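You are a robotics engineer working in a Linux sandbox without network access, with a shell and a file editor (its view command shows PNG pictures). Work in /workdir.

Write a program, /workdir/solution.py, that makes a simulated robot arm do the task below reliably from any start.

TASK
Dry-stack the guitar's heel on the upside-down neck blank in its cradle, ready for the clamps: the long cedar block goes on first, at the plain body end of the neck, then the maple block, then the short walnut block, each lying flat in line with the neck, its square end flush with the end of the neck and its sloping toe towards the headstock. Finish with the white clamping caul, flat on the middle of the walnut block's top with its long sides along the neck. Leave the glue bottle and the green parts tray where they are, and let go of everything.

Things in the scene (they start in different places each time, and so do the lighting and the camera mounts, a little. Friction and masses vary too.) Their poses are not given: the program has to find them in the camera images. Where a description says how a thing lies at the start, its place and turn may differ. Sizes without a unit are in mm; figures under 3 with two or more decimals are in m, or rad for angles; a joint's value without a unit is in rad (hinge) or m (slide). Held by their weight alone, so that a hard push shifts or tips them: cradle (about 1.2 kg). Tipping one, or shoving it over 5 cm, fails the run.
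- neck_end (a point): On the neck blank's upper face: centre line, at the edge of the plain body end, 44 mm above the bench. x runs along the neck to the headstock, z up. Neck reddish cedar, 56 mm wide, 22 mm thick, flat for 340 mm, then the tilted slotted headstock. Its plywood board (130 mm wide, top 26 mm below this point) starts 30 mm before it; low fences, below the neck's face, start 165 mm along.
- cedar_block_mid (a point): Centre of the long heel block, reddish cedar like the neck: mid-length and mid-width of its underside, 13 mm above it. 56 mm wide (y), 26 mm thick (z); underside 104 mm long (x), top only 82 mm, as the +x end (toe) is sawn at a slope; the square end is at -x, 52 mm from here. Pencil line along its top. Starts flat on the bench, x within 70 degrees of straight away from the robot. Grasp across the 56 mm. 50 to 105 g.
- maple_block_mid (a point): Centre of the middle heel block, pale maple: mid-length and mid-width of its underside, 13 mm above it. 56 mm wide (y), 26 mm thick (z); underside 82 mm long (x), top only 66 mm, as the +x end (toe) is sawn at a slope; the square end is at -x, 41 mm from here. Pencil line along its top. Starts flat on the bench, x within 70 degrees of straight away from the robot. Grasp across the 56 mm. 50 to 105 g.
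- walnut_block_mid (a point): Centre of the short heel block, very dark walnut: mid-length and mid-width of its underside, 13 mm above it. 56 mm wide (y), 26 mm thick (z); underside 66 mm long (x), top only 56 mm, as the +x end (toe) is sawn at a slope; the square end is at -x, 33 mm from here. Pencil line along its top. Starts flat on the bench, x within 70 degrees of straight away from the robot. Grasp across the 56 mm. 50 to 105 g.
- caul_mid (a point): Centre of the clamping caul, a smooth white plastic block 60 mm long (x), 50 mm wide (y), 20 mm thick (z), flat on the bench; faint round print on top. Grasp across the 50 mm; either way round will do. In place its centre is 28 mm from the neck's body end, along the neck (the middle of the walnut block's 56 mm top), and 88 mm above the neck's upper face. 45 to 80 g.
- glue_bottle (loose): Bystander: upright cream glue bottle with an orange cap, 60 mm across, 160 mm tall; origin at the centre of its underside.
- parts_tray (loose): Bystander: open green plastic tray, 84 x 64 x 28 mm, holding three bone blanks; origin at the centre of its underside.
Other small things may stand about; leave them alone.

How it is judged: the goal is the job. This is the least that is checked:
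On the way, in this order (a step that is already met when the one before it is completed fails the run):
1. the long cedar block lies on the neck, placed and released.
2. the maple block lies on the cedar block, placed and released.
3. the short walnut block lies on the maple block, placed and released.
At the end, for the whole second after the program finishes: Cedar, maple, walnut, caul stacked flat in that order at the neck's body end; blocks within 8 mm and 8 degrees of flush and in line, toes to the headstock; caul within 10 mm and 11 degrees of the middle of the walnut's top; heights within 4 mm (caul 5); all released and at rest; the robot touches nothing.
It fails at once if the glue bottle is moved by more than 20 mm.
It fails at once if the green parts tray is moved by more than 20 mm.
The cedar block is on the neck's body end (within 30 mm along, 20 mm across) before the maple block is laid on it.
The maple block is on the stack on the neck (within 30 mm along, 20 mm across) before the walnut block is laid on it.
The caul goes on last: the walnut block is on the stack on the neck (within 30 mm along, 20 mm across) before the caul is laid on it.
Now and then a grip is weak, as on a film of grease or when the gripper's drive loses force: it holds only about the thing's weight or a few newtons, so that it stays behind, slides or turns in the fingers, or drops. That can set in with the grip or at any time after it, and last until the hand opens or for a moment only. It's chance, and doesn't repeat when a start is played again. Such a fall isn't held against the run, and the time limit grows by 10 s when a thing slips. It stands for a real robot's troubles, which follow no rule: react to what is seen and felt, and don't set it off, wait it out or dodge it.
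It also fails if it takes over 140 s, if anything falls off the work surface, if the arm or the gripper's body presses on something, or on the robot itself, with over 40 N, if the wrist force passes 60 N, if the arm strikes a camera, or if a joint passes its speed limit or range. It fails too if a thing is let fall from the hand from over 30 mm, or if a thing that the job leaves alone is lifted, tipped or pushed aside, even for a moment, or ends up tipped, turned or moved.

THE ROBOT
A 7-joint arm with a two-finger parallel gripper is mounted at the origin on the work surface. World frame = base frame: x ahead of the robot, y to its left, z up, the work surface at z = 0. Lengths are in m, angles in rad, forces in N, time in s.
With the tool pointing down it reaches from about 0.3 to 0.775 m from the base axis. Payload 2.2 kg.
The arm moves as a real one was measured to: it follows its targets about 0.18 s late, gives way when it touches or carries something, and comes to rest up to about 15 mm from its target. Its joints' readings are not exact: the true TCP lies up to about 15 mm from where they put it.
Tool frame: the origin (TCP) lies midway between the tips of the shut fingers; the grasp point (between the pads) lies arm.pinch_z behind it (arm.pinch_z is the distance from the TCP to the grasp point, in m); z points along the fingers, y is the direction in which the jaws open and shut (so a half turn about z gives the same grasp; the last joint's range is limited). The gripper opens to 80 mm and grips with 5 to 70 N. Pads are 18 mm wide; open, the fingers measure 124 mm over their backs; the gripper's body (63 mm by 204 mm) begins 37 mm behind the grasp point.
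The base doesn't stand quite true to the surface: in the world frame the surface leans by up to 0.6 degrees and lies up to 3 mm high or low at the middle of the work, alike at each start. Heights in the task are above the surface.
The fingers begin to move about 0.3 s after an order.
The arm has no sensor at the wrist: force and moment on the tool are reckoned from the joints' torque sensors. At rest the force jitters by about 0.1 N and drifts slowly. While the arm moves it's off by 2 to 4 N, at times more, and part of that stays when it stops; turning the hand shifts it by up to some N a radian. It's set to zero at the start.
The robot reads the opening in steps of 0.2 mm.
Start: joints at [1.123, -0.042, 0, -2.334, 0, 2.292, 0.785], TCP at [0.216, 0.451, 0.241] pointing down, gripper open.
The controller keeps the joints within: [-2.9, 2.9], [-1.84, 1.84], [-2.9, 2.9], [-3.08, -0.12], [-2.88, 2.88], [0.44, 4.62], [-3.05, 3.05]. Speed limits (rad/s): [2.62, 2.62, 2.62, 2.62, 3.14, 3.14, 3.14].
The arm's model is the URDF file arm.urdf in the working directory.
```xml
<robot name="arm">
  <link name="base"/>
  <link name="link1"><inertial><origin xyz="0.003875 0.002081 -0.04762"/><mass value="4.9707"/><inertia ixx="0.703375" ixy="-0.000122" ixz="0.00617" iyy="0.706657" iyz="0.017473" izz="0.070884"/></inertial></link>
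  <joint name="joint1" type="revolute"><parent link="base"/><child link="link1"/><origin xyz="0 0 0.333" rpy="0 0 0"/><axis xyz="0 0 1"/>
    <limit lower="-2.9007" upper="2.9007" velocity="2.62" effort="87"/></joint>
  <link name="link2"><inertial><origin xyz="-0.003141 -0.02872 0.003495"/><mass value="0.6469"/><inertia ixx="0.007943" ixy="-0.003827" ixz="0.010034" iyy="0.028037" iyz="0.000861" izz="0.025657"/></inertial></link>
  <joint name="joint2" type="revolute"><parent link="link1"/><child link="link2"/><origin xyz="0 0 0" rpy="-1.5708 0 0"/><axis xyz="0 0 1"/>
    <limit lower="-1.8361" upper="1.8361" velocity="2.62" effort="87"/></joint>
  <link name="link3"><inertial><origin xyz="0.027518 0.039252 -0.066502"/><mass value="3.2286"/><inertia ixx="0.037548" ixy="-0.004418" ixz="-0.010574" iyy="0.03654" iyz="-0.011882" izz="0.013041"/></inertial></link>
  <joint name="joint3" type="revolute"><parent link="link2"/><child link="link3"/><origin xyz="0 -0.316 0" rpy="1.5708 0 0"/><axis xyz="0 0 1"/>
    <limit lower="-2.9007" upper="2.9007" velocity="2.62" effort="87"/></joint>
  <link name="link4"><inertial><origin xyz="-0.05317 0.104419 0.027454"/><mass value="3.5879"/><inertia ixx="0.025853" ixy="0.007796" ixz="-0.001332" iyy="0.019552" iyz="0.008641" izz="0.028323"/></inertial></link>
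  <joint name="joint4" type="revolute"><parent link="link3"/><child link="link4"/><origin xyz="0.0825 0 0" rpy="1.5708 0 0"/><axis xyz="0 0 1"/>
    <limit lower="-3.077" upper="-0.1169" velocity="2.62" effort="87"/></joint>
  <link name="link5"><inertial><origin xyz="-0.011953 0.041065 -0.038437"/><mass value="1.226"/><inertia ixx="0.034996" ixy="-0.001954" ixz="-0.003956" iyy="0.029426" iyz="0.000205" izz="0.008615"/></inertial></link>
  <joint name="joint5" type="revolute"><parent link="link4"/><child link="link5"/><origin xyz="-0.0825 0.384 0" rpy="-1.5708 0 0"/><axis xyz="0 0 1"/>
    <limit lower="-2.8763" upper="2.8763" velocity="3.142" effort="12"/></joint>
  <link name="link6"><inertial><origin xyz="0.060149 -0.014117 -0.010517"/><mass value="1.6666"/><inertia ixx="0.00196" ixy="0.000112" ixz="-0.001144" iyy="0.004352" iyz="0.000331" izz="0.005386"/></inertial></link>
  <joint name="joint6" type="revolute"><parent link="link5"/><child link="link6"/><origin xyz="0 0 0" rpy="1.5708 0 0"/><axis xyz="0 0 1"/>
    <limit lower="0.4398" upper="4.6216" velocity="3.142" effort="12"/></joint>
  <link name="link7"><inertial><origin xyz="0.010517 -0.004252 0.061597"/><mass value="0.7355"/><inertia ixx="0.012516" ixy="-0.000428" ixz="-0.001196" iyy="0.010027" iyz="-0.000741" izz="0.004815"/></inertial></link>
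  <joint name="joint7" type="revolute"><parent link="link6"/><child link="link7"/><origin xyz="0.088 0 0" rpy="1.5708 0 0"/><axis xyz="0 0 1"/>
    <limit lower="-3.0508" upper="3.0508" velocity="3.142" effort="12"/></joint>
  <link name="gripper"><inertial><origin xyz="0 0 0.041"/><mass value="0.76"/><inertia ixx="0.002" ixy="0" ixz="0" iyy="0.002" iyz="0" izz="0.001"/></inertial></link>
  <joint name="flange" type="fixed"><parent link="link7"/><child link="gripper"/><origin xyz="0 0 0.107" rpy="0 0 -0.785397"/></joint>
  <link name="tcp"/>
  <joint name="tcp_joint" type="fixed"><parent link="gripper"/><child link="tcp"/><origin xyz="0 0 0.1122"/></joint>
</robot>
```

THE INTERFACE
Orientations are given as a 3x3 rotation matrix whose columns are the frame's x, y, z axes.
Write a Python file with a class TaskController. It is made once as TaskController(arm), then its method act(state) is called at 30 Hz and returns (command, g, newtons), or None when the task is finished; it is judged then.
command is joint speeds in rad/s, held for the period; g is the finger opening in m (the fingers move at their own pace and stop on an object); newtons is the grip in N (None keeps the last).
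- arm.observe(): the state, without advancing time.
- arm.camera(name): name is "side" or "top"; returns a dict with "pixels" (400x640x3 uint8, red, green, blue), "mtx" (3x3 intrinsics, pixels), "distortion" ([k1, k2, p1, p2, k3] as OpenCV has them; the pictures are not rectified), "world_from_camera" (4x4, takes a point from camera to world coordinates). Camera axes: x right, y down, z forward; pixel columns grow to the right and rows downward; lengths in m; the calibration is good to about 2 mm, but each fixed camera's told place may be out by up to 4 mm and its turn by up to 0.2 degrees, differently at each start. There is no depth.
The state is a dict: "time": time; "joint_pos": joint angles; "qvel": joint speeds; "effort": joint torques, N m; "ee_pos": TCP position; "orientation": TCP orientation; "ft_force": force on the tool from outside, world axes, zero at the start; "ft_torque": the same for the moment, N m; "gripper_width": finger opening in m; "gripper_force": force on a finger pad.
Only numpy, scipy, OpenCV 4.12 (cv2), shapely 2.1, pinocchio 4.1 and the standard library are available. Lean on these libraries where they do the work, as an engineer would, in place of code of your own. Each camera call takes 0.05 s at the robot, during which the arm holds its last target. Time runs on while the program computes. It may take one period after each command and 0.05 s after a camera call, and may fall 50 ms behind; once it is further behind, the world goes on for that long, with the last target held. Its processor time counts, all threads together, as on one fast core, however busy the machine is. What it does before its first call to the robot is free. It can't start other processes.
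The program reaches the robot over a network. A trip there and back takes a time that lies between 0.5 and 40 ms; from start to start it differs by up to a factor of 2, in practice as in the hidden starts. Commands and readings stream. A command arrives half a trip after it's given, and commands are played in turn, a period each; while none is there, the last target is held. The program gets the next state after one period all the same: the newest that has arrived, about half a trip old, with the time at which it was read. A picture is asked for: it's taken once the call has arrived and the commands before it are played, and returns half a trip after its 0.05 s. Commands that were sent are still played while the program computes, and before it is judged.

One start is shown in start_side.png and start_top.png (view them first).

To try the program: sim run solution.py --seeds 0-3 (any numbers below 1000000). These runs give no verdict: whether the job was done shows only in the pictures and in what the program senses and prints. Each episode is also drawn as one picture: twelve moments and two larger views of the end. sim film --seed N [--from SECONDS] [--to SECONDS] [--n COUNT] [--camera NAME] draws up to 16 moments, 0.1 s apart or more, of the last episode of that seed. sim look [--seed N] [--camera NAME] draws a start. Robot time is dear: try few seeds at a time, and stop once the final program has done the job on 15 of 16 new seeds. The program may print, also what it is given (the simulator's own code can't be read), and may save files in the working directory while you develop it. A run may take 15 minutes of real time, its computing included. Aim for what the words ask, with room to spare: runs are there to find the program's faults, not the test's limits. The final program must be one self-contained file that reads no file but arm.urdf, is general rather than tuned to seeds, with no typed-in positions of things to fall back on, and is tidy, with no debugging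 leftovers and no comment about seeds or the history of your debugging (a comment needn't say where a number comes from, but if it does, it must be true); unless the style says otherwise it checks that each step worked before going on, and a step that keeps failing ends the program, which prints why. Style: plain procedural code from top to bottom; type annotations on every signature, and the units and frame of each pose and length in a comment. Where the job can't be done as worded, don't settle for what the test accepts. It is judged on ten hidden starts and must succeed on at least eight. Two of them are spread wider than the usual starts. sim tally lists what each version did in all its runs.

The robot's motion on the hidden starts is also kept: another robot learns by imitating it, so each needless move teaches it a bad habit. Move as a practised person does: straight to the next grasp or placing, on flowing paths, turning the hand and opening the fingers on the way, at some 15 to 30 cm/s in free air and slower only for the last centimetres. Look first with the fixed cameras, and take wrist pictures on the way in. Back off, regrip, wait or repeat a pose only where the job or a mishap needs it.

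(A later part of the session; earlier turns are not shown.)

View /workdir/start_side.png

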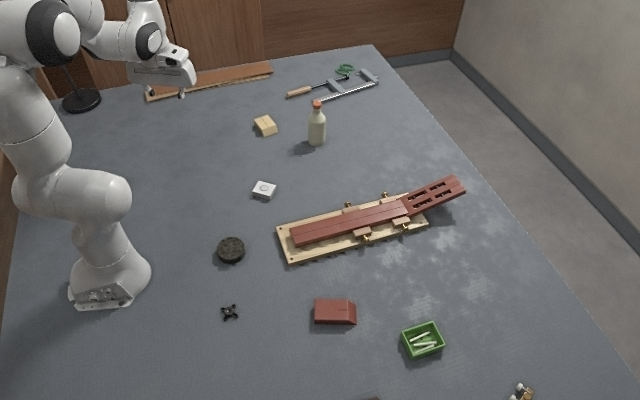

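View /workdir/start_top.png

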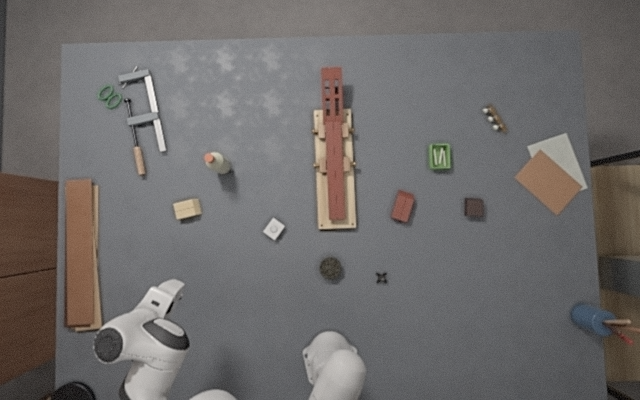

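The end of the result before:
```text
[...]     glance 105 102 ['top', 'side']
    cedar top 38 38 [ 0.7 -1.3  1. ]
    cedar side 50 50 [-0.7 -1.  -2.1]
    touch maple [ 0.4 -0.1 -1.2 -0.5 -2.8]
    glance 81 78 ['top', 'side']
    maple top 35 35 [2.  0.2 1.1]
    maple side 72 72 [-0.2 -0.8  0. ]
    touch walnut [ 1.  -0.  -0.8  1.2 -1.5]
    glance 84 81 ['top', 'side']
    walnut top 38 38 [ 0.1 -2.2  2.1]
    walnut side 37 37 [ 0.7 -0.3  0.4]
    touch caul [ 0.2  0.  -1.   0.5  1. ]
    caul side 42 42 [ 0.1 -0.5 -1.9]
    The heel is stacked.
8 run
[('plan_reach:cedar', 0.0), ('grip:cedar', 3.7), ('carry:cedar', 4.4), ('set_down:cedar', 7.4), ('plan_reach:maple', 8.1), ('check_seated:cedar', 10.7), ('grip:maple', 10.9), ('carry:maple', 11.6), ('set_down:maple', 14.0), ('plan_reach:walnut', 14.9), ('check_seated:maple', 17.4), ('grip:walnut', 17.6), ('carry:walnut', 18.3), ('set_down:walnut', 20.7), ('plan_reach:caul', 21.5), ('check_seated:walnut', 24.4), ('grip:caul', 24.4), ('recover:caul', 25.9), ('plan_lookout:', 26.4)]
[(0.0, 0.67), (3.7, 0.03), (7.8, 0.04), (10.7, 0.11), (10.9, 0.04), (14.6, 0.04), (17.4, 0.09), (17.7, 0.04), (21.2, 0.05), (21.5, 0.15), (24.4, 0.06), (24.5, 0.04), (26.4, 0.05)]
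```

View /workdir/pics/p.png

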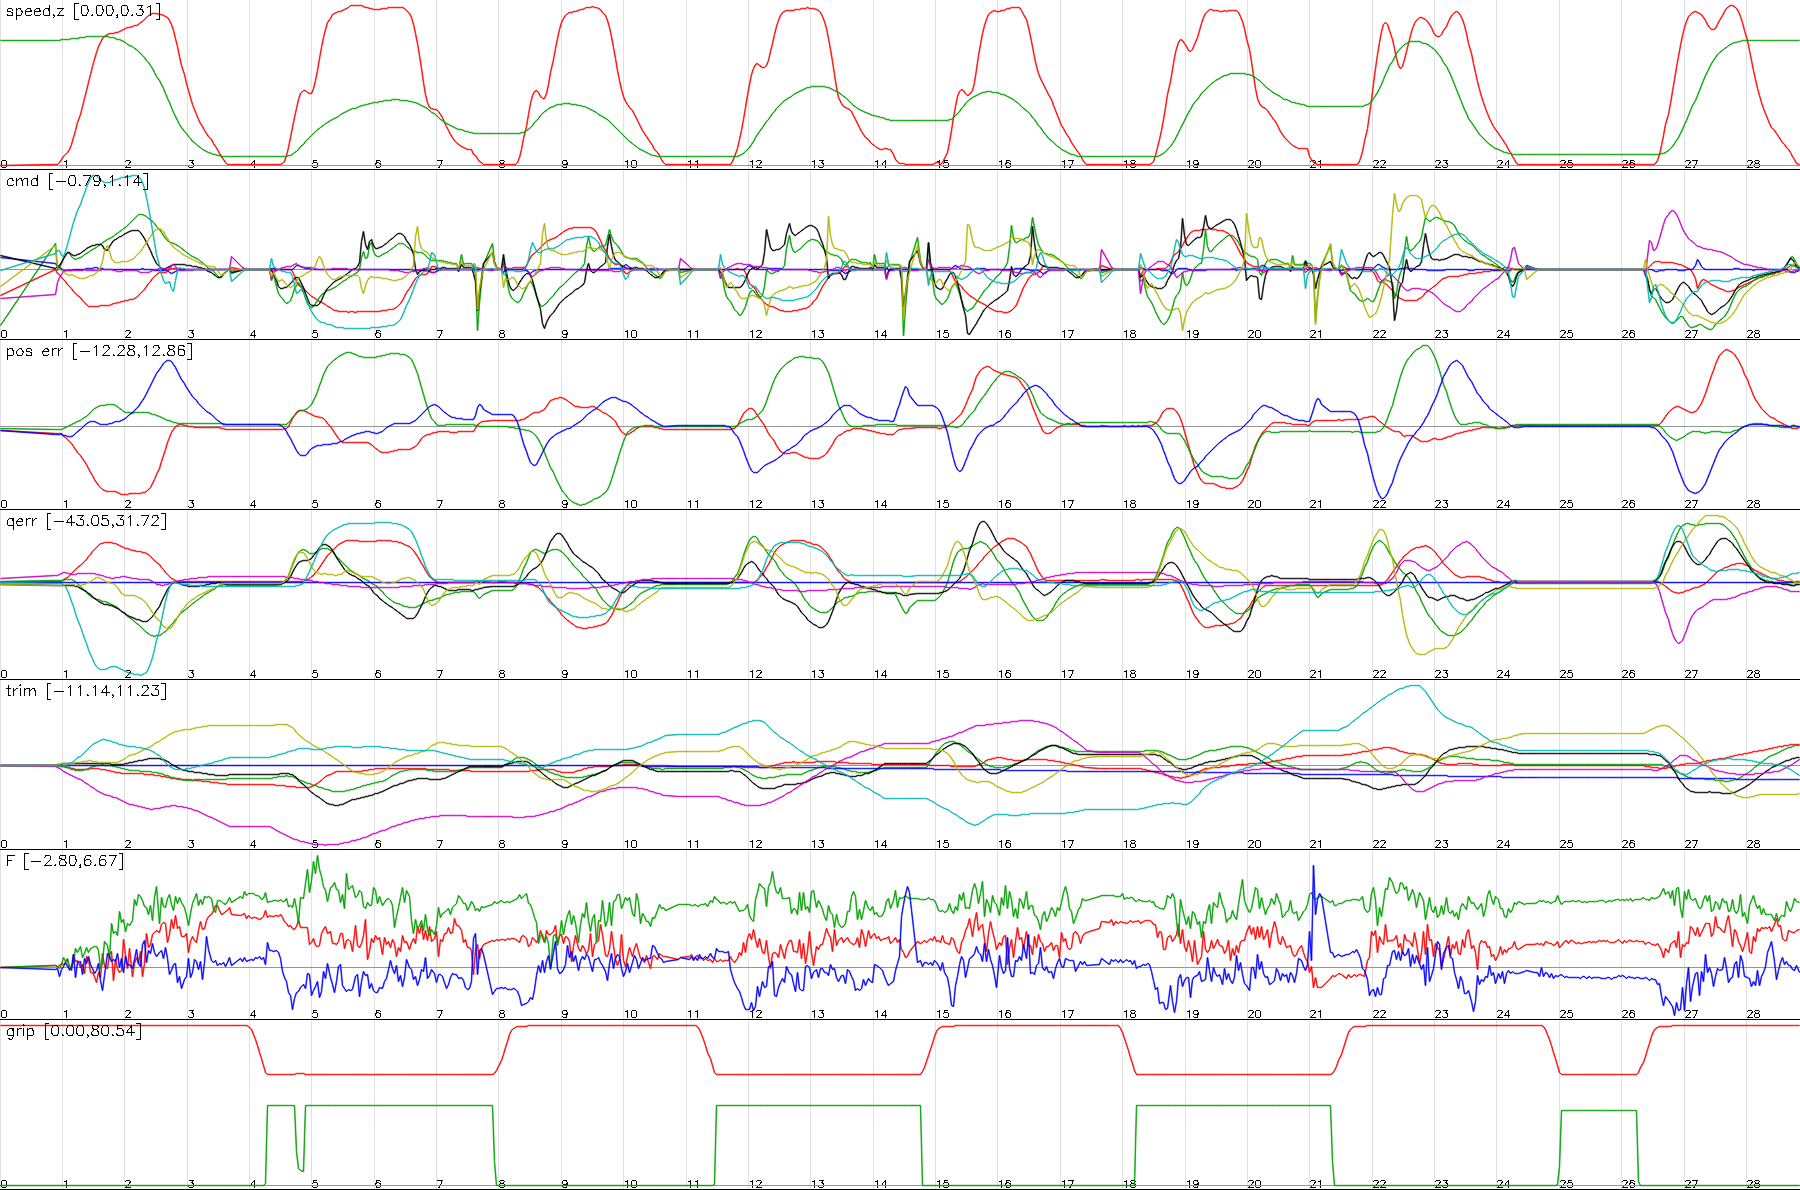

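```bash
cd /workdir; export OMP_NUM_THREADS=1; python3 - <<'E'
import sys;sys.path.append('dev')
from c import *
import solution as S
# pooled calibration, and how far the first grasp was from what was later believed
P0=S.new_scene();k=np.r_[0:7,19:22];I0=np.linalg.inv(P0.cov[np.ix_(k,k)]);H=I0*.2;b=0
for s in range(10):
    sh,log,ev=L(f'r{s}');e=ev[-1][3];I=np.linalg.inv(e['cov'][np.ix_(k,k)]);H=H+I-I0;b=b+I@(e['mean']-P0.mean)[k]
    g=[x for x in ev if x[0]=='grip:cedar'][0];m=[x for x in ev if x[0]=='set_down:cedar'][0][3]['mean']
    d=lambda m:S.tool_frame(g[5]['joint_pos']+m[:7])[:3,3]-np.r_[m[25:27],S.bench_height(m,m[25:27])]
    print(s,e['mean'][k]*1e3,(d(m)-d(g[3]['mean']))*1e3,[(round(l[0]['time'],1),round(l[0]['gripper_force'])) for l in log if l[5][:5]=='carry' and l[0]['gripper_force']<30][::3])
print((P0.mean[k]+np.linalg.solve(H,b))*1e3,np.sqrt(np.diag(np.linalg.inv(H)))*1e3)
E
python3 - <<'E'
import sys;sys.path.append('dev')
from ed import *
rep('''  stance  (x, y, z, yaw, pitch) in m and rad, world frame, of the hand's grasp point;
          pitch 0 points straight down, positive pitch leans the wrist along the yaw''','''  stance  (x, y, z, yaw, pitch, roll) in m and rad, world frame, of the hand's grasp point;
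          with pitch and roll 0 the fingers point straight down''')
rep("UP = np.array([0, 0, 1, 0, 0])","UP = np.array([0, 0, 1, 0, 0, 0])");rep("stance=np.zeros(5)","stance=np.zeros(6)")
fn('stance_frame','''
def stance_frame(stance: Array) -> Array:
    """The frame at the grasp point, with y along the jaws' travel and z up to the wrist."""
    return make_frame(stance[:3], roll=stance[5], pitch=stance[4], yaw=stance[3])


def frame_stance(frame: Array, near: float) -> Array:
    """The stance that has this frame, with its yaw within half a turn of near (rad)."""
    roll, pitch, yaw = pin.rpy.matrixToRpy(frame[:3, :3])
    return np.r_[frame[:3, 3], near + wrap(yaw - near), pitch, roll]
''')
fn('stance_at','''
def stance_at(robot: Robot, joints: Array) -> Array:
    """The hand's stance at these joint angles (rad)."""
    frame = tool_frame(joints) @ make_frame([0, 0, -robot.arm.pinch_z], roll=np.pi)
    return frame_stance(frame, np.pi / 4 + joints[0] - joints[6])
''')
rep("[1, 1, 1, reach, 2 * reach]","[1, 1, 1, reach, 2 * reach, 2 * reach]")
rep('''    # Whatever else is coloured or black, like the tray, is taken to be as high as the tray.
    red, yellow, bright = tints(cv2.GaussianBlur(top.rgb, (0, 0), 0.8))
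    for pixels in blobs(free & ((np.hypot(red, yellow) > 0.09) | (bright < 0.4)), 12):
        points = unproject(scene.mean, top, pixels[(pixels % 2 == 0).all(1)], 0.028)
        near = np.linalg.norm(points, axis=1) < REACH[1]
        scene.clutter = np.vstack([scene.clutter, spheres(points[near], 0.0)])
''','''    scene.clutter = np.vstack([scene.clutter, find_clutter(scene, top, free)])
    scene.first = [top, side]
    scene.origin = {name: frame_of(scene, name) for name in PIECES}


# ---------------------------------------------------------------- finding a fallen piece

def map_cells(points: Array) -> Array:
    """The height map's cells (column, row) under world points (m)."""
    return np.clip(np.rint(points[..., :2] / MAP_CELL) + MAP_SIZE / 2, 0, MAP_SIZE - 1).astype(int)


def height_map(scene: Scene, without: str) -> Array:
    """How high (m above the bench) everything but one piece stands, cell by cell."""
    neck = frame_of(scene, "neck")
    solids = [transform(neck, grid([-0.03, 0.37], [-0.065, 0.065], [-0.026])),
              transform(neck, grid([0, 0.34], [-0.028, 0.028], [0]))]
    solids += [transform(frame_of(scene, name), corners(name)) for name in PIECES if name != without]
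    heights = np.zeros((MAP_SIZE, MAP_SIZE), np.float32)
    for ball in scene.clutter:
        cv2.circle(heights, map_cells(ball), 3, ball[2], -1)
    for i in np.argsort([solid[:, 2].max() for solid in solids]):
        top = np.max(solids[i][:, 2] - bench_height(scene.mean, solids[i][0, :2]))
        cv2.fillConvexPoly(heights, cv2.convexHull(np.int32(map_cells(solids[i]))), top)
    return cv2.erode(heights, np.ones((5, 5)))


def pose_frames(scene: Scene, name: str, poses: Array, heights: Array) -> Array:
    """Frames of a piece let down onto the height map.

    A pose is (x, y, yaw, pitch, roll, face) in m and rad, world; face is an index into LIES.
    """
    frames = np.tile(np.eye(4), (len(poses), 1, 1))
    frames[:, :3, :3] = (Rotation.from_euler("ZYX", poses[:, 2:5]).as_matrix()
                         @ LIES[poses[:, 5].astype(int)])
    frames[:, :2, 3] = poses[:, :2]
    skin = transform(frames, edge_points(name))
    cells = map_cells(skin)
    frames[:, 2, 3] = (np.max(heights[cells[..., 1], cells[..., 0]] - skin[..., 2], axis=1)
                       + bench_height(scene.mean, poses[:, :2]))
    return frames


def new_pixels(scene: Scene, view: View, name: str, reading: Array) -> Array:
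    """A mask of the pixels that have the piece's hue and didn't have it from another thing."""
    first = scene.first[CAMERAS.index(view.name)]
    old = cv2.dilate(np.uint8(colour_masks(name, first)[1]), np.ones((3, 3))) > 0
    old &= ~cover(scene, view, transform(scene.origin[name], 1.4 * corners(name)))
    old |= shade(scene, view, arm_spheres(reading + scene.mean[SLOT["joints"]]))
    return colour_masks(name, view)[1] & (foreign_colour(view, name) < 0.5) & ~old


def relocate(scene: Scene, views: list[View], name: str, near: Array, reading: Array) -> None:
    """Find a piece wherever and however it has come to rest, by a random search that narrows.

    near (m, world) is where it was last known; reading holds the joints' readings (rad).
    """
    masks = [new_pixels(scene, view, name, reading) for view in views]
    for view, mask in zip(views, masks):
        foreign = np.where(mask, -0.4, np.maximum(foreign_colour(view, name), 0.15))
        view.foreign[name] = cv2.GaussianBlur(np.float32(foreign), (5, 5), 1)
    patches = sorted(blobs(masks[0], 30), key=len, reverse=True)
    places = [unproject(scene.mean, views[0], pixels.mean(0), 0.04)[0, :2] for pixels in patches]
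    places = [near[:2]] + [xy for xy in places if np.linalg.norm(xy - near[:2]) < 0.25][:3]
    heights = height_map(scene, name)
    random = np.random.default_rng(0)

    def rate(poses: Array) -> Array:
        frames = pose_frames(scene, name, poses, heights)
        score = sum(match(scene.mean, view, name, frames) for view in views)
        return score - 6 * poses[:, 3:5].any(1) - 6 * (poses[:, 5] > 0)  # level and upright first

    poses = []
    for xy in places:
        for faces, tilt in (([0], 0.0), ([0], 0.4), ([1], 0.0), ([2, 3, 4], 0.0)):
            tried = np.c_[random.normal(xy, 0.012, (1000, 2)), random.uniform(-np.pi, np.pi, 1000),
                          random.normal(0, tilt, (1000, 2)), random.choice(faces, 1000)]
            poses.extend(tried[np.argsort(-rate(tried))[:6]])
    # A piece looks much the same after a quarter turn, so the turned poses compete too.
    turns = np.outer(np.arange(4) * np.pi / 2, [0, 0, 1, 0, 0, 0])
    poses = np.array(poses)
    for stage, scale in enumerate(np.geomspace(1, 0.08, 18)):
        moves = random.normal(0, scale, (len(poses), 40, 6)) * [0.005, 0.005, 0.15, 0.15, 0.15, 0]
        moves[:, 0] = moves[:, :20, 3:5] = 0
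        moves[:, 1:4, 3:5] = -poses[:, None, 3:5]
        tried = poses[:, None] + moves
        scores = rate(tried.reshape(-1, 6)).reshape(len(poses), -1)
        poses = tried[np.arange(len(poses)), scores.argmax(1)][np.argsort(-scores.max(1))[:32]]
        if stage == 4:
            poses = np.vstack([(poses[:5, None] + turns).reshape(-1, 6), poses[5:17]])
    frame = pose_frames(scene, name, poses[:1], heights)[0]
    print('found', name, poses[0].round(3), frame[2, 3].round(3), scores.max().round())#DBG
    if scores.max() < LEAST_SCORE:
        raise JobError(f"the {name} piece is lost from sight")
    if name == "caul" and frame[2, 2] < 0:  # a plain slab: its two faces serve alike
        frame = frame @ make_frame([0, 0, 0], roll=np.pi)
    spot = poses[0, :3]
    assume(scene, name, spot, np.linalg.inv(spot_frames(scene.mean, spot, np.eye(4))) @ frame)
    if frame[2, 2] < 0.4:
        raise JobError(f"the {name} piece has tumbled off its underside, and I can't right it")
''')
rep('''def survey(''','''def find_clutter(scene: Scene, top: View, free: Array) -> Array:
    """Other coloured or black things, taken to be as high as the tray, as spheres (m, world)."""
    red, yellow, bright = tints(cv2.GaussianBlur(top.rgb, (0, 0), 0.8))
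    colour = np.hypot(red, yellow) * free
    mask = (colour > np.maximum(0.06, cv2.dilate(colour, np.ones((7, 7))) / 2.5)) | (bright < 0.35)
    mask = cv2.morphologyEx(np.float32(mask & free), cv2.MORPH_CLOSE, np.ones((7, 7)))
    tops = unproject(scene.mean, top, 2 * np.argwhere(mask[::2, ::2])[:, ::-1], TRAY_TOP)
    standing = sample(mask, project(scene.mean, top, tops * [1, 1, 0])) > 0.3
    return spheres(tops[standing & (np.linalg.norm(tops, axis=1) < REACH[1])], 0.002)


def survey(''')
rep('''    tops = unproject(scene.mean, top, 2 * np.argwhere(mask[::2, ::2])[:, ::-1], TRAY_TOP)
    standing = sample(mask, project(scene.mean, top, tops * [1, 1, 0])) > 0.3
    return spheres(tops[standing & (np.linalg.norm(tops, axis=1) < REACH[1])], 0.002)
''','''    ahead, across = np.arange(0.15, REACH[1], 0.006), np.arange(-REACH[1], REACH[1], 0.006)
    tops = grid(ahead, across, [TRAY_TOP]).reshape(len(ahead), len(across), 3)
    standing = np.linalg.norm(tops, axis=2) < REACH[1]
    for points in (tops, tops * [1, 1, 0]):  # a thing hides both its top and its foot
        standing &= sample(mask, project(scene.mean, top, points)) > 0.3
    return spheres(tops[standing], 0.002)
''')
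rep("BOARD_TOP = 0.018 ","TRAY_TOP = 0.028  ")
rep("from scipy.ndimage import gaussian_filter1d\n","from scipy.ndimage import gaussian_filter1d\nfrom scipy.spatial.transform import Rotation\n")
rep('''# Upper edges of the neck''','''# Rotations that lay a piece on its underside, its top, either side and its square end.
LIES = Rotation.from_euler("xy", [[0, 0], [180, 0], [90, 0], [-90, 0], [0, -90]],
                           degrees=True).as_matrix()
MAP_CELL, MAP_SIZE = 0.002, 900  # m and cells across: a height map centred on the base
# Upper edges of the neck''')
rep('''    grey: dict[str, Array] = field(default_factory=dict)
''','''    grey: dict[str, Array] = field(default_factory=dict)
    # The first views, and the pieces' frames in them.
    first: list[View] = field(default_factory=list)
    origin: dict[str, Array] = field(default_factory=dict)
''')
rep('''def bench_height(''','''def edge_points(name: str) -> Array:
    """Points along a piece's edges in m, in its own frame."""
    ends = corners(name)[EDGES[:, :2]]
    return np.vstack([np.linspace(a, b, round(np.linalg.norm(b - a) / 0.008) + 1) for a, b in ends])


def bench_height(''')
rep('''    for name in PIECES.keys() - {without}:
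        ends = transform(frame_of(scene, name), corners(name))[EDGES[:, :2]]
        points.append(np.linspace(ends[:, 0], ends[:, 1], 7).reshape(-1, 3))
''','''    points += [transform(frame_of(scene, name), edge_points(name))
               for name in PIECES if name != without]
''')
fn('plan_grasp','''
def seating_stance(scene: Scene, name: str, hold: Array, yaw: float) -> Array:
    """The stance that seats a piece, coming from this yaw (rad).

    hold is the hand's frame in the piece's frame. The caul goes whichever way round is nearer.
    """
    seat = seat_frame(scene, name)
    midrange = np.pi / 4 + np.arctan2(seat[1, 3], seat[0, 3])  # rad: yaw with the last joint at 0
    ways = [frame_stance(seat @ make_frame([0, 0, 0], yaw=turn) @ hold, midrange)
            for turn in ((0, np.pi) if name == "caul" else (0,))]
    return ways[np.argmin([abs(way[3] - yaw) + 9 * (abs(wrist_angle(way)) > 2.6) for way in ways])]


def plan_grasp(robot: Robot, scene: Scene, name: str) -> tuple[Array, float]:
    """The stance and opening (m) to grip a piece with.

    Best is upright and square over its centre of mass. Where a neighbour is in the way the
    hand opens less, shifts along the piece, leans, or as a last resort comes in askew.
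    """
    under, top, width, thick = PIECES[name]
    frame, balls = frame_of(scene, name), obstacles(scene, name)
    # In the piece's frame: shift along it (m), pitch and skew (rad), gap beside each pad (m).
    options = grid(np.r_[0, -0.12, 0.12, -0.24, 0.24] * top, [0, -0.2, 0.2, -0.42, 0.42],
                   [0, -0.15, 0.15, -0.3, 0.3], [0.012, 0.007, 0.005])
    options = options[(options[:, 2] == 0) | (options[:, 3] > 0.01)]
    upright = np.clip(np.arcsin(frame[2, 0]), -0.42, 0.42) / 2
    costs = np.abs(options - [0, upright, 0, 0.012]) @ [200, 10, 60, 400]
    best, choice = np.inf, None
    for i in np.argsort(costs):
        if costs[i] >= best:
            break
        shift, pitch, skew, gap = options[i]
        point = [(top - under) / 4 + shift, 0, PAD_HEIGHT - thick / 2 + 0.006 * abs(pitch)]
        hold = make_frame(point, pitch=pitch, yaw=skew)
        opening = FULL_OPENING if skew else min(width + 2 * gap, FULL_OPENING)
        grasp = frame_stance(frame @ hold, 0.0)
        room = clearances(grasp + np.outer([0, 0.03], way_out(grasp)), hand_boxes(opening),
                          balls).min()
        cost = costs[i] + np.interp(room, [-0.05, 0.002, 0.006, 0.012], [500, 24, 4, 0])
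        if cost >= best:
            continue
        for turn in (0, np.pi):
            twin = hold @ make_frame([0, 0, 0], yaw=turn)
            grasp = frame_stance(frame @ twin, np.pi / 4 + np.arctan2(frame[1, 3], frame[0, 3]))
            place = seating_stance(scene, name, twin, grasp[3])
            turning = abs(grasp[3] - robot.stance[3]) + abs(place[3] - grasp[3]) + abs(place[3]) / 2
            if cost + 0.01 * turning < best and reachable(robot, grasp) and reachable(robot, place):
                best, choice = cost + 0.01 * turning, (grasp, opening, room)
    if choice is None or choice[2] < -0.002:
        raise JobError(f"the hand can't get at the {name} piece without hitting something")
    return choice[:2]


def way_out(stance: Array) -> Array:
    """The change of stance for each m of leaving it: upwards, but in the plane of the pads."""
    jaws = stance_frame(stance)[:3, 1]
    return UP - np.r_[jaws * jaws[2], 0, 0, 0]
''')
rep("start + 0.06 * UP, goal + 0.06 * UP","start + 0.06 * way_out(start), goal + 0.06 * way_out(goal)")
rep('''    controls = [start, start + 0.015 * UP * (over_start[2] - start[2] > 0.03), over_start, middle,
                over_goal, goal + 0.015 * UP * (over_goal[2] - goal[2] > 0.03), goal]
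''','''    # Stances high in the air need no straight way out or in.
    leave, enter = (end + 0.015 * way_out(end) * (end[2] < 0.17) for end in (start, goal))
    controls = [start, leave, over_start, middle, over_goal, enter, goal]
''')
rep("usual) > 12","usual) > 15")
fn('grip','''
def hold_of(robot: Robot, scene: Scene, name: str) -> Array:
    """The hand's stance in the frame of a piece (m, rad), as the piece was last seen."""
    hand = stance_frame(hand_stance(robot, scene))
    return frame_stance(np.linalg.inv(frame_of(scene, name)) @ hand, 0.0)


def grip(robot: Robot, scene: Scene, name: str) -> Steps:
    """Close the fingers, calibrating while they start, and check that they hold the piece."""
    width = PIECES[name][2]
    if np.linalg.norm((hand_stance(robot, scene) - robot.stance)[:3]) > 0.007:
        raise Mishap(f"the fingers didn't get down beside the {name} piece")
    slack = 0.002 + 0.03 * abs(wrap(hold_of(robot, scene, name)[3], np.pi))  # m
    robot.opening = width - 0.02
    began = robot.arm.observe()["time"]
    yield from step(robot, robot.stance)
    calibrate(robot, scene)
    firm = 0
    while firm < 2:
        if robot.state["time"] > began + 1.0:
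            raise Mishap(f"the grip on the {name} piece isn't firm "
                         f"({robot.state['gripper_width'] * 1000:.0f} mm, "
                         f"{robot.state['gripper_force']:.0f} N)")
        yield from step(robot, robot.stance, feedback=False)
        closed = abs(robot.state["gripper_width"] - width) < slack
        firm = firm + 1 if closed and robot.state["gripper_force"] > GRIP / 2 else 0
    robot.holding = name
''')
fn('carry','''
def carry(robot: Robot, scene: Scene, name: str) -> Steps:
    """Carry the piece to over its seat; give back the seating stance and the stances left."""
    under, _, width, thick = PIECES[name]
    # The jaws have centred the piece and squared it, as far as their opening says.
    hold = hold_of(robot, scene, name) * [1, 0, 1, 1, 1, 0]
    skew = wrap(hold[3], np.pi)
    left = max(robot.state["gripper_width"] - width - 0.0006, 0) / 0.022  # rad
    hold[3] += np.clip(skew, -left, left) - skew
    place = seating_stance(scene, name, stance_frame(hold), robot.stance[3])
    load = [0, 0, -hold[2], under / 2 + abs(hold[0]), width / 2, thick / 2]
    boxes = np.vstack([hand_boxes(width), load])
    path = plan_path(robot.stance, place + 0.005 * UP, boxes, obstacles(scene, name))
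    stances = pace(path, TOUCH_SPEED)
    airborne = np.flatnonzero(np.linalg.norm((stances - place)[:, :3], axis=1) > 0.04)[-1]
    yield from follow(robot, scene, stances[:airborne])
    return place, stances[airborne:]


def touch_down(robot: Robot, scene: Scene, stances: Array, due: float, lowest: float) -> Steps:
    """Follow the stances and go on downwards, until something bears the held piece.

    That is due when the hand's world z is due (m); it goes no lower than lowest (m).
    """
    forces = [robot.state["ft_force"][2]]
    ahead = list(stances)
    pressed = 0
    while pressed < 2:
        check_hold(robot)
        if robot.stance[2] < lowest:
            raise Mishap(f"the {robot.holding} piece met nothing to rest on")
        height = hand_stance(robot, scene)[2] - due
        stance = ahead.pop(0) if ahead else robot.stance - TOUCH_SPEED * PERIOD * UP
        yield from step(robot, stance, feedback=height > 0.002)
        forces.append(robot.state["ft_force"][2])
        # An early touch, of a piece that has slid in the fingers, has to be a clear one.
        enough = 2.5 if height < 0.004 else 6.0  # N
        pressed = pressed + 1 if forces[-1] - np.median(forces[-30:]) > enough else 0
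''')
fn('set_down','''
def set_down(robot: Robot, scene: Scene, name: str, place: Array, stances: Array) -> Steps:
    """Lower the piece along the stances until the stack bears it, and let go."""
    yield from touch_down(robot, scene, stances, place[2], place[2] - 0.02)
    print('touch',name,((hand_stance(robot, scene)-place)*1000).round(1)[:3])#DBG
    robot.holding, robot.opening = None, FULL_OPENING
    eased = robot.stance + (hand_stance(robot, scene) - robot.stance) * UP * 0.7
    for stance in np.linspace(robot.stance, eased, 4):
        yield from step(robot, stance, feedback=False)
    calibrate(robot, scene)
    yield from open_fingers(robot)
    assume(scene, name, np.r_[seat_frame(scene, name)[:2, 3], scene.mean[SLOT["neck"]][2]],
           make_frame([0, 0, NECK_TOP + SEATS[name][1]]))
''')
rep("    grip: float = GRIP             # N\n","");rep("robot.opening, robot.grip\n","robot.opening, GRIP\n")
rep("    holding: str | None = None\n","    spread: float = FULL_OPENING   # m: the opening that there is room for here\n    holding: str | None = None\n")
rep("robot.holding, robot.opening = None, FULL_OPENING\n    eased","robot.holding = None\n    robot.opening = robot.spread = FULL_OPENING\n    eased")
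rep("robot.holding, robot.opening = None, FULL_OPENING\n","robot.holding, robot.opening = None, robot.spread\n")
rep('''["gripper_width"] < 0.064:''','''["gripper_width"] < min(0.062, robot.spread - 0.002):''')
rep('''    grasp, robot.opening = plan_grasp(robot, scene, name)
    path = plan_path(robot.stance, grasp, hand_boxes(robot.opening), obstacles(scene))
''','''    grasp, robot.spread = plan_grasp(robot, scene, name)
    path = plan_path(robot.stance, grasp, hand_boxes(robot.spread), obstacles(scene))
''')
rep('''"""Set the opening for a piece and give the stances, one a period, that lead to its grasp."""''','''"""Choose a piece's grasp and give the stances, one a period, that lead to it."""''')
rep('''        yield from step(robot, stance)
        usual''','''        if not robot.holding and i > len(stances) // 3:
            robot.opening = robot.spread
        yield from step(robot, stance)
        usual''')
fn('recover','''
def recover(robot: Robot, scene: Scene, name: str) -> Steps:
    """After a mishap, get clear and look again; give back how many pieces are in their places."""
    near = (stance_frame(robot.stance) if robot.holding else frame_of(scene, name))[:3, 3]
    if robot.holding and robot.state["gripper_width"] > PIECES[name][2] - 0.004:
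        with suppress(Mishap):
            yield from touch_down(robot, scene, np.zeros((0, 6)), PAD_HEIGHT, -0.01)
    robot.trim = np.zeros(7)
    yield from open_fingers(robot)
    region = near * [1, 1, 0] + grid([-0.07, 0, 0.07], [-0.08, 0, 0.08], [0.03])  # m, world
    yield from follow(robot, scene, plan_lookout(robot, scene, scene.first, region))
    views = [look(robot, scene, "top", 3), look(robot, scene, "side")]
    done = list(PIECES).index(name)
    relocate(scene, views, name, near, robot.state["joint_pos"])
    offset = np.linalg.inv(seat_frame(scene, name)) @ frame_of(scene, name)
    lined_up = abs(offset[0, 0]) if name == "caul" else offset[0, 0]
    if np.linalg.norm(offset[:3, 3]) < SLACK and min(lined_up, offset[2, 2]) > np.cos(TURN_SLACK):
        return done + 1
    if done and offset[2, 3] < -0.005:  # it fell off the stack, and may have knocked it
        beneath = list(PIECES)[done - 1]
        try:
            check_seated(scene, clear_views(robot, scene, views, beneath), beneath)
        except Mishap as mishap:
            print(f"Also, {mishap}.")
            relocate(scene, views, beneath, frame_of(scene, beneath)[:3, 3],
                     robot.state["joint_pos"])
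            return done - 1
    return done
''')
rep("from dataclasses","from contextlib import suppress\nfrom dataclasses")
rep('''def check_seated(scene: Scene, views: list[View], name: str, slack: float) -> None:
    """Raise a mishap unless the views show the piece on its seat, to within slack (m)."""
''','''def clear_views(robot: Robot, scene: Scene, views: list[View], name: str) -> list[View]:
    """The views in which the arm, where it is now, doesn't hide the piece."""
    points = transform(frame_of(scene, name), corners(name))
    return [view for view in views if in_sight(scene, view, robot.state["joint_pos"], points)]


def check_seated(scene: Scene, views: list[View], name: str) -> None:
    """Raise a mishap if the views don't show the piece flush and in line on its seat."""
    if not views:
        return
''')
rep("> slack or turn > np.radians(5)","> SLACK or turn > TURN_SLACK")
rep("TRIES = ","SLACK = 0.005          # m that a placed piece may lie off its seat\nTURN_SLACK = 0.095     # rad that it may be out of line\nTRIES = ")
rep('''def move_on(robot: Robot, scene: Scene, cameras: list[View], name: str,
            following: str | None) -> Steps:''','''def move_on(robot: Robot, scene: Scene, name: str, following: str | None) -> Steps:''')
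rep("for view in cameras if","for view in scene.first if");rep("cameras[-1:]","scene.first[1:]");rep("cameras[-1].name",'"side"')
fn('do_job','''
def do_job(robot: Robot) -> Steps:
    """The whole job: look, then stack the pieces in turn."""
    scene = new_scene()
    survey(scene, look(robot, scene, "top", 4), look(robot, scene, "side"), robot.state["joint_pos"])
    robot.stance = stance_at(robot, robot.target)
    order = [*PIECES, None]
    mishaps = dict.fromkeys(PIECES, 0)
    done, at_grasp = 0, False
    while name := order[done]:
        try:
            if not at_grasp:
                yield from follow(robot, scene, plan_reach(robot, scene, name))
            yield from settle(robot, scene)
            yield from grip(robot, scene, name)
            place, descent = yield from carry(robot, scene, name)
            yield from set_down(robot, scene, name, place, descent)
            views = yield from move_on(robot, scene, name, order[done + 1])
            check_seated(scene, views, name)
            done, at_grasp = done + 1, True
        except Mishap as mishap:
            print(f"At {robot.state['time']:.1f} s {mishap}.")
            mishaps[name] += 1
            if mishaps[name] == TRIES:
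                raise JobError(f"the {name} piece isn't in place after {TRIES} tries") from mishap
            done, at_grasp = (yield from recover(robot, scene, name)), False
    print("The heel is stacked.")
''')
E
sed -i 's/np.zeros(5)/np.zeros(6)/' dev/tv2.py dev/ms.py; sed -i 's/t-.091/t-.13/' dev/pl.py;python3 dev/tv2.py 'range(16)'
```

```text
0 [-1.75  8.3   4.01 -7.26 23.05 -9.69 -0.27  2.19 -3.81  1.1 ] [-1.05  1.21 -1.96] []
1 [-1.49  9.66  5.7  -6.3  22.25 -8.11 -0.27  1.52 -3.84  1.19] [-1.31  0.53 -0.46] []
2 [-0.37  8.37  5.58 -5.68 23.22 -7.93 -0.12  4.25 -1.86  4.46] [-0.28  2.11 -3.61] []
3 [-1.46  8.03  5.04 -5.85 22.4  -8.89  0.5   4.07 -5.89 -2.59] [0.33 0.91 0.45] []
4 [-2.71  9.21  5.7  -6.2  24.06 -7.45  0.    2.04 -5.21  0.12] [-0.56 -0.27 -0.04] [(4.8, 17), (4.9, 7)]
5 [-2.47  7.06  5.29 -6.17 24.31 -8.08  0.04  3.47 -4.9   6.69] [ 0.24 -0.73 -0.68] [(26.6, 19), (26.7, 15), (26.8, 15), (26.9, 15), (27.0, 15), (27.1, 15), (27.2, 15), (27.3, 15), (27.4, 15), (27.5, 15), (27.6, 15), (27.7, 15), (27.8, 15), (27.9, 15), (28.0, 15), (28.1, 15), (28.2, 15), (28.3, 15), (28.4, 15), (28.5, 15), (28.6, 15), (28.7, 15), (28.8, 15), (28.9, 15), (29.0, 15)]
6 [-1.4   6.4   5.84 -7.81 23.75 -6.57  0.77  3.28 -1.95 -1.35] [-0.01  0.29  0.49] []
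7 [-0.48  6.61  5.68 -6.79 22.05 -6.55 -0.45  2.71 -4.11 -3.74] [ 0.18  0.64 -0.31] [(4.2, 15), (4.3, 10)]
8 [-2.57  7.67  4.55 -6.13 24.13 -7.67  0.46  1.68 -2.48  4.63] [ 0.03 -1.19 -0.68] []
9 [-1.42  8.77  5.73 -7.05 24.25 -8.36  0.01  3.15 -4.77  1.19] [ 1.06  2.01 -1.85] []
[ -1.88   7.1    5.03  -7.07  20.09 -10.    -2.97   3.29 -10.6    0.98] [0.98 0.67 0.93 0.67 1.47 1.32 2.9  0.52 4.52 1.07]
0 t=1.08 bottle[0.68 0.36] n=273|ced y  23 g  23 p0.2 o80 c7 t0.03|map y -77 g -77 p0.0 o80 c50 t0.00|wal y -54 g -54 p0.0 o80 c50 t0.01|cau y  24 g  24 p-0.0 o74 c50 t0.00
1 t=0.93 bottle[0.67 0.38] n=280|ced y -17 g -17 p0.0 o80 c11 t0.01|map y  16 g  16 p-0.0 o80 c24 t0.00|wal y -35 g -35 p0.0 o80 c13 t0.00|cau y 156 g -24 p0.0 o74 c36 t0.00
2 t=0.50 bottle[0.7  0.41] n=357|ced y -49 g -49 p0.0 o80 c30 t0.00|map y -24 g -24 p0.0 o80 c50 t0.00|wal y -14 g -14 p0.0 o80 c50 t0.00|cau y  96 g -84 p0.0 o74 c50 t0.00
3 t=0.67 bottle[0.7  0.34] n=374|ced y -41 g -41 p0.0 o80 c2 t0.03|map y   4 g   4 p-0.0 o80 c50 t0.00|wal y  50 g  50 p-0.0 o80 c50 t0.00|cau y 137 g -43 p0.0 o74 c30 t0.00
4 t=0.60 bottle[0.69 0.39] n=311|ced y -41 g -41 p0.0 o80 c50 t0.00|map y -15 g -15 p0.0 o80 c50 t0.00|wal y -40 g -40 p0.0 o80 c50 t0.00|cau y 163 g -17 p-0.4 o60 c6 t0.04
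5 t=0.75 bottle[0.7  0.33] n=332|ced y -47 g -47 p0.0 o80 c20 t0.00|map y -53 g -53 p0.0 o80 c50 t0.00|wal y  34 g  34 p-0.0 o80 c9 t0.00|cau y 103 g -77 p0.0 o74 c50 t0.00
6 t=0.57 bottle[0.68 0.39] n=321|ced y  -6 g  -6 p0.0 o80 c50 t0.00|map y  28 g  28 p-0.0 o80 c25 t0.00|wal y  22 g  22 p-0.0 o80 c25 t0.01|cau y 111 g -69 p0.0 o74 c50 t0.00
7 t=0.98 bottle[0.69 0.37] n=337|ced y  57 g  57 p-0.0 o80 c32 t0.00|map y -26 g -26 p0.0 o80 c50 t0.00|wal y   7 g   7 p-0.0 o80 c50 t0.00|cau y  71 g  71 p-0.0 o74 c14 t0.00
8 t=1.16 bottle[0.71 0.38] n=233|ced y -25 g -25 p0.0 o80 c30 t0.01|map y -53 g -53 p0.0 o80 c9 t0.02|wal y -17 g -17 p0.0 o80 c29 t0.01|cau y  59 g  59 p-0.0 o74 c50 t0.01
9 t=1.02 bottle[0.71 0.38] n=340|ced y  70 g  70 p-0.0 o80 c37 t0.00|map y -55 g -55 p0.0 o80 c50 t0.00|wal y  34 g  34 p-0.0 o80 c50 t0.00|cau y  89 g  89 p-0.0 o74 c50 t0.00
10 t=0.99 bottle[0.65 0.42] n=301|ced y  69 g  69 p-0.0 o80 c6 t0.01|map y -32 g -32 p0.0 o80 c11 t0.01|wal y  86 g  86 p-0.0 o80 c25 t0.00|cau y  11 g  11 p-0.0 o74 c50 t0.00
11 t=0.90 bottle[0.69 0.41] n=251|ced y -72 g 108 p-0.0 o80 c50 t0.01|map y  -9 g  -9 p0.0 o80 c50 t0.00|wal y  58 g  58 p-0.0 o80 c31 t0.00|cau y  55 g  55 p-0.0 o74 c50 t0.00
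12 t=0.72 bottle[0.71 0.42] n=322|ced y -60 g -60 p0.0 o80 c13 t0.00|map y  20 g  20 p-0.0 o80 c11 t0.01|wal y   1 g   1 p-0.0 o80 c50 t0.00|cau y  99 g -81 p0.0 o74 c13 t0.00
13 t=0.60 bottle[0.69 0.38] n=359|ced y -82 g  98 p-0.0 o80 c50 t0.00|map y  21 g  21 p-0.0 o80 c26 t0.00|wal y  -4 g  -4 p0.0 o80 c28 t0.00|cau y 164 g -16 p0.0 o74 c50 t0.00
14 t=0.87 bottle[0.66 0.34] n=268|ced y  25 g  25 p-0.0 o80 c12 t0.01|map y -55 g -55 p0.0 o80 c50 t0.00|wal y -25 g -25 p0.0 o80 c24 t0.00|cau y  22 g  22 p-0.0 o74 c28 t0.00
15 t=0.68 bottle[0.69 0.36] n=183|ced y  -4 g  -4 p0.0 o80 c50 t0.00|map y  62 g  62 p-0.0 o80 c50 t0.00|wal y  81 g  81 p-0.0 o80 c50 t0.00|cau y  90 g  90 p-0.0 o74 c50 t0.00
```

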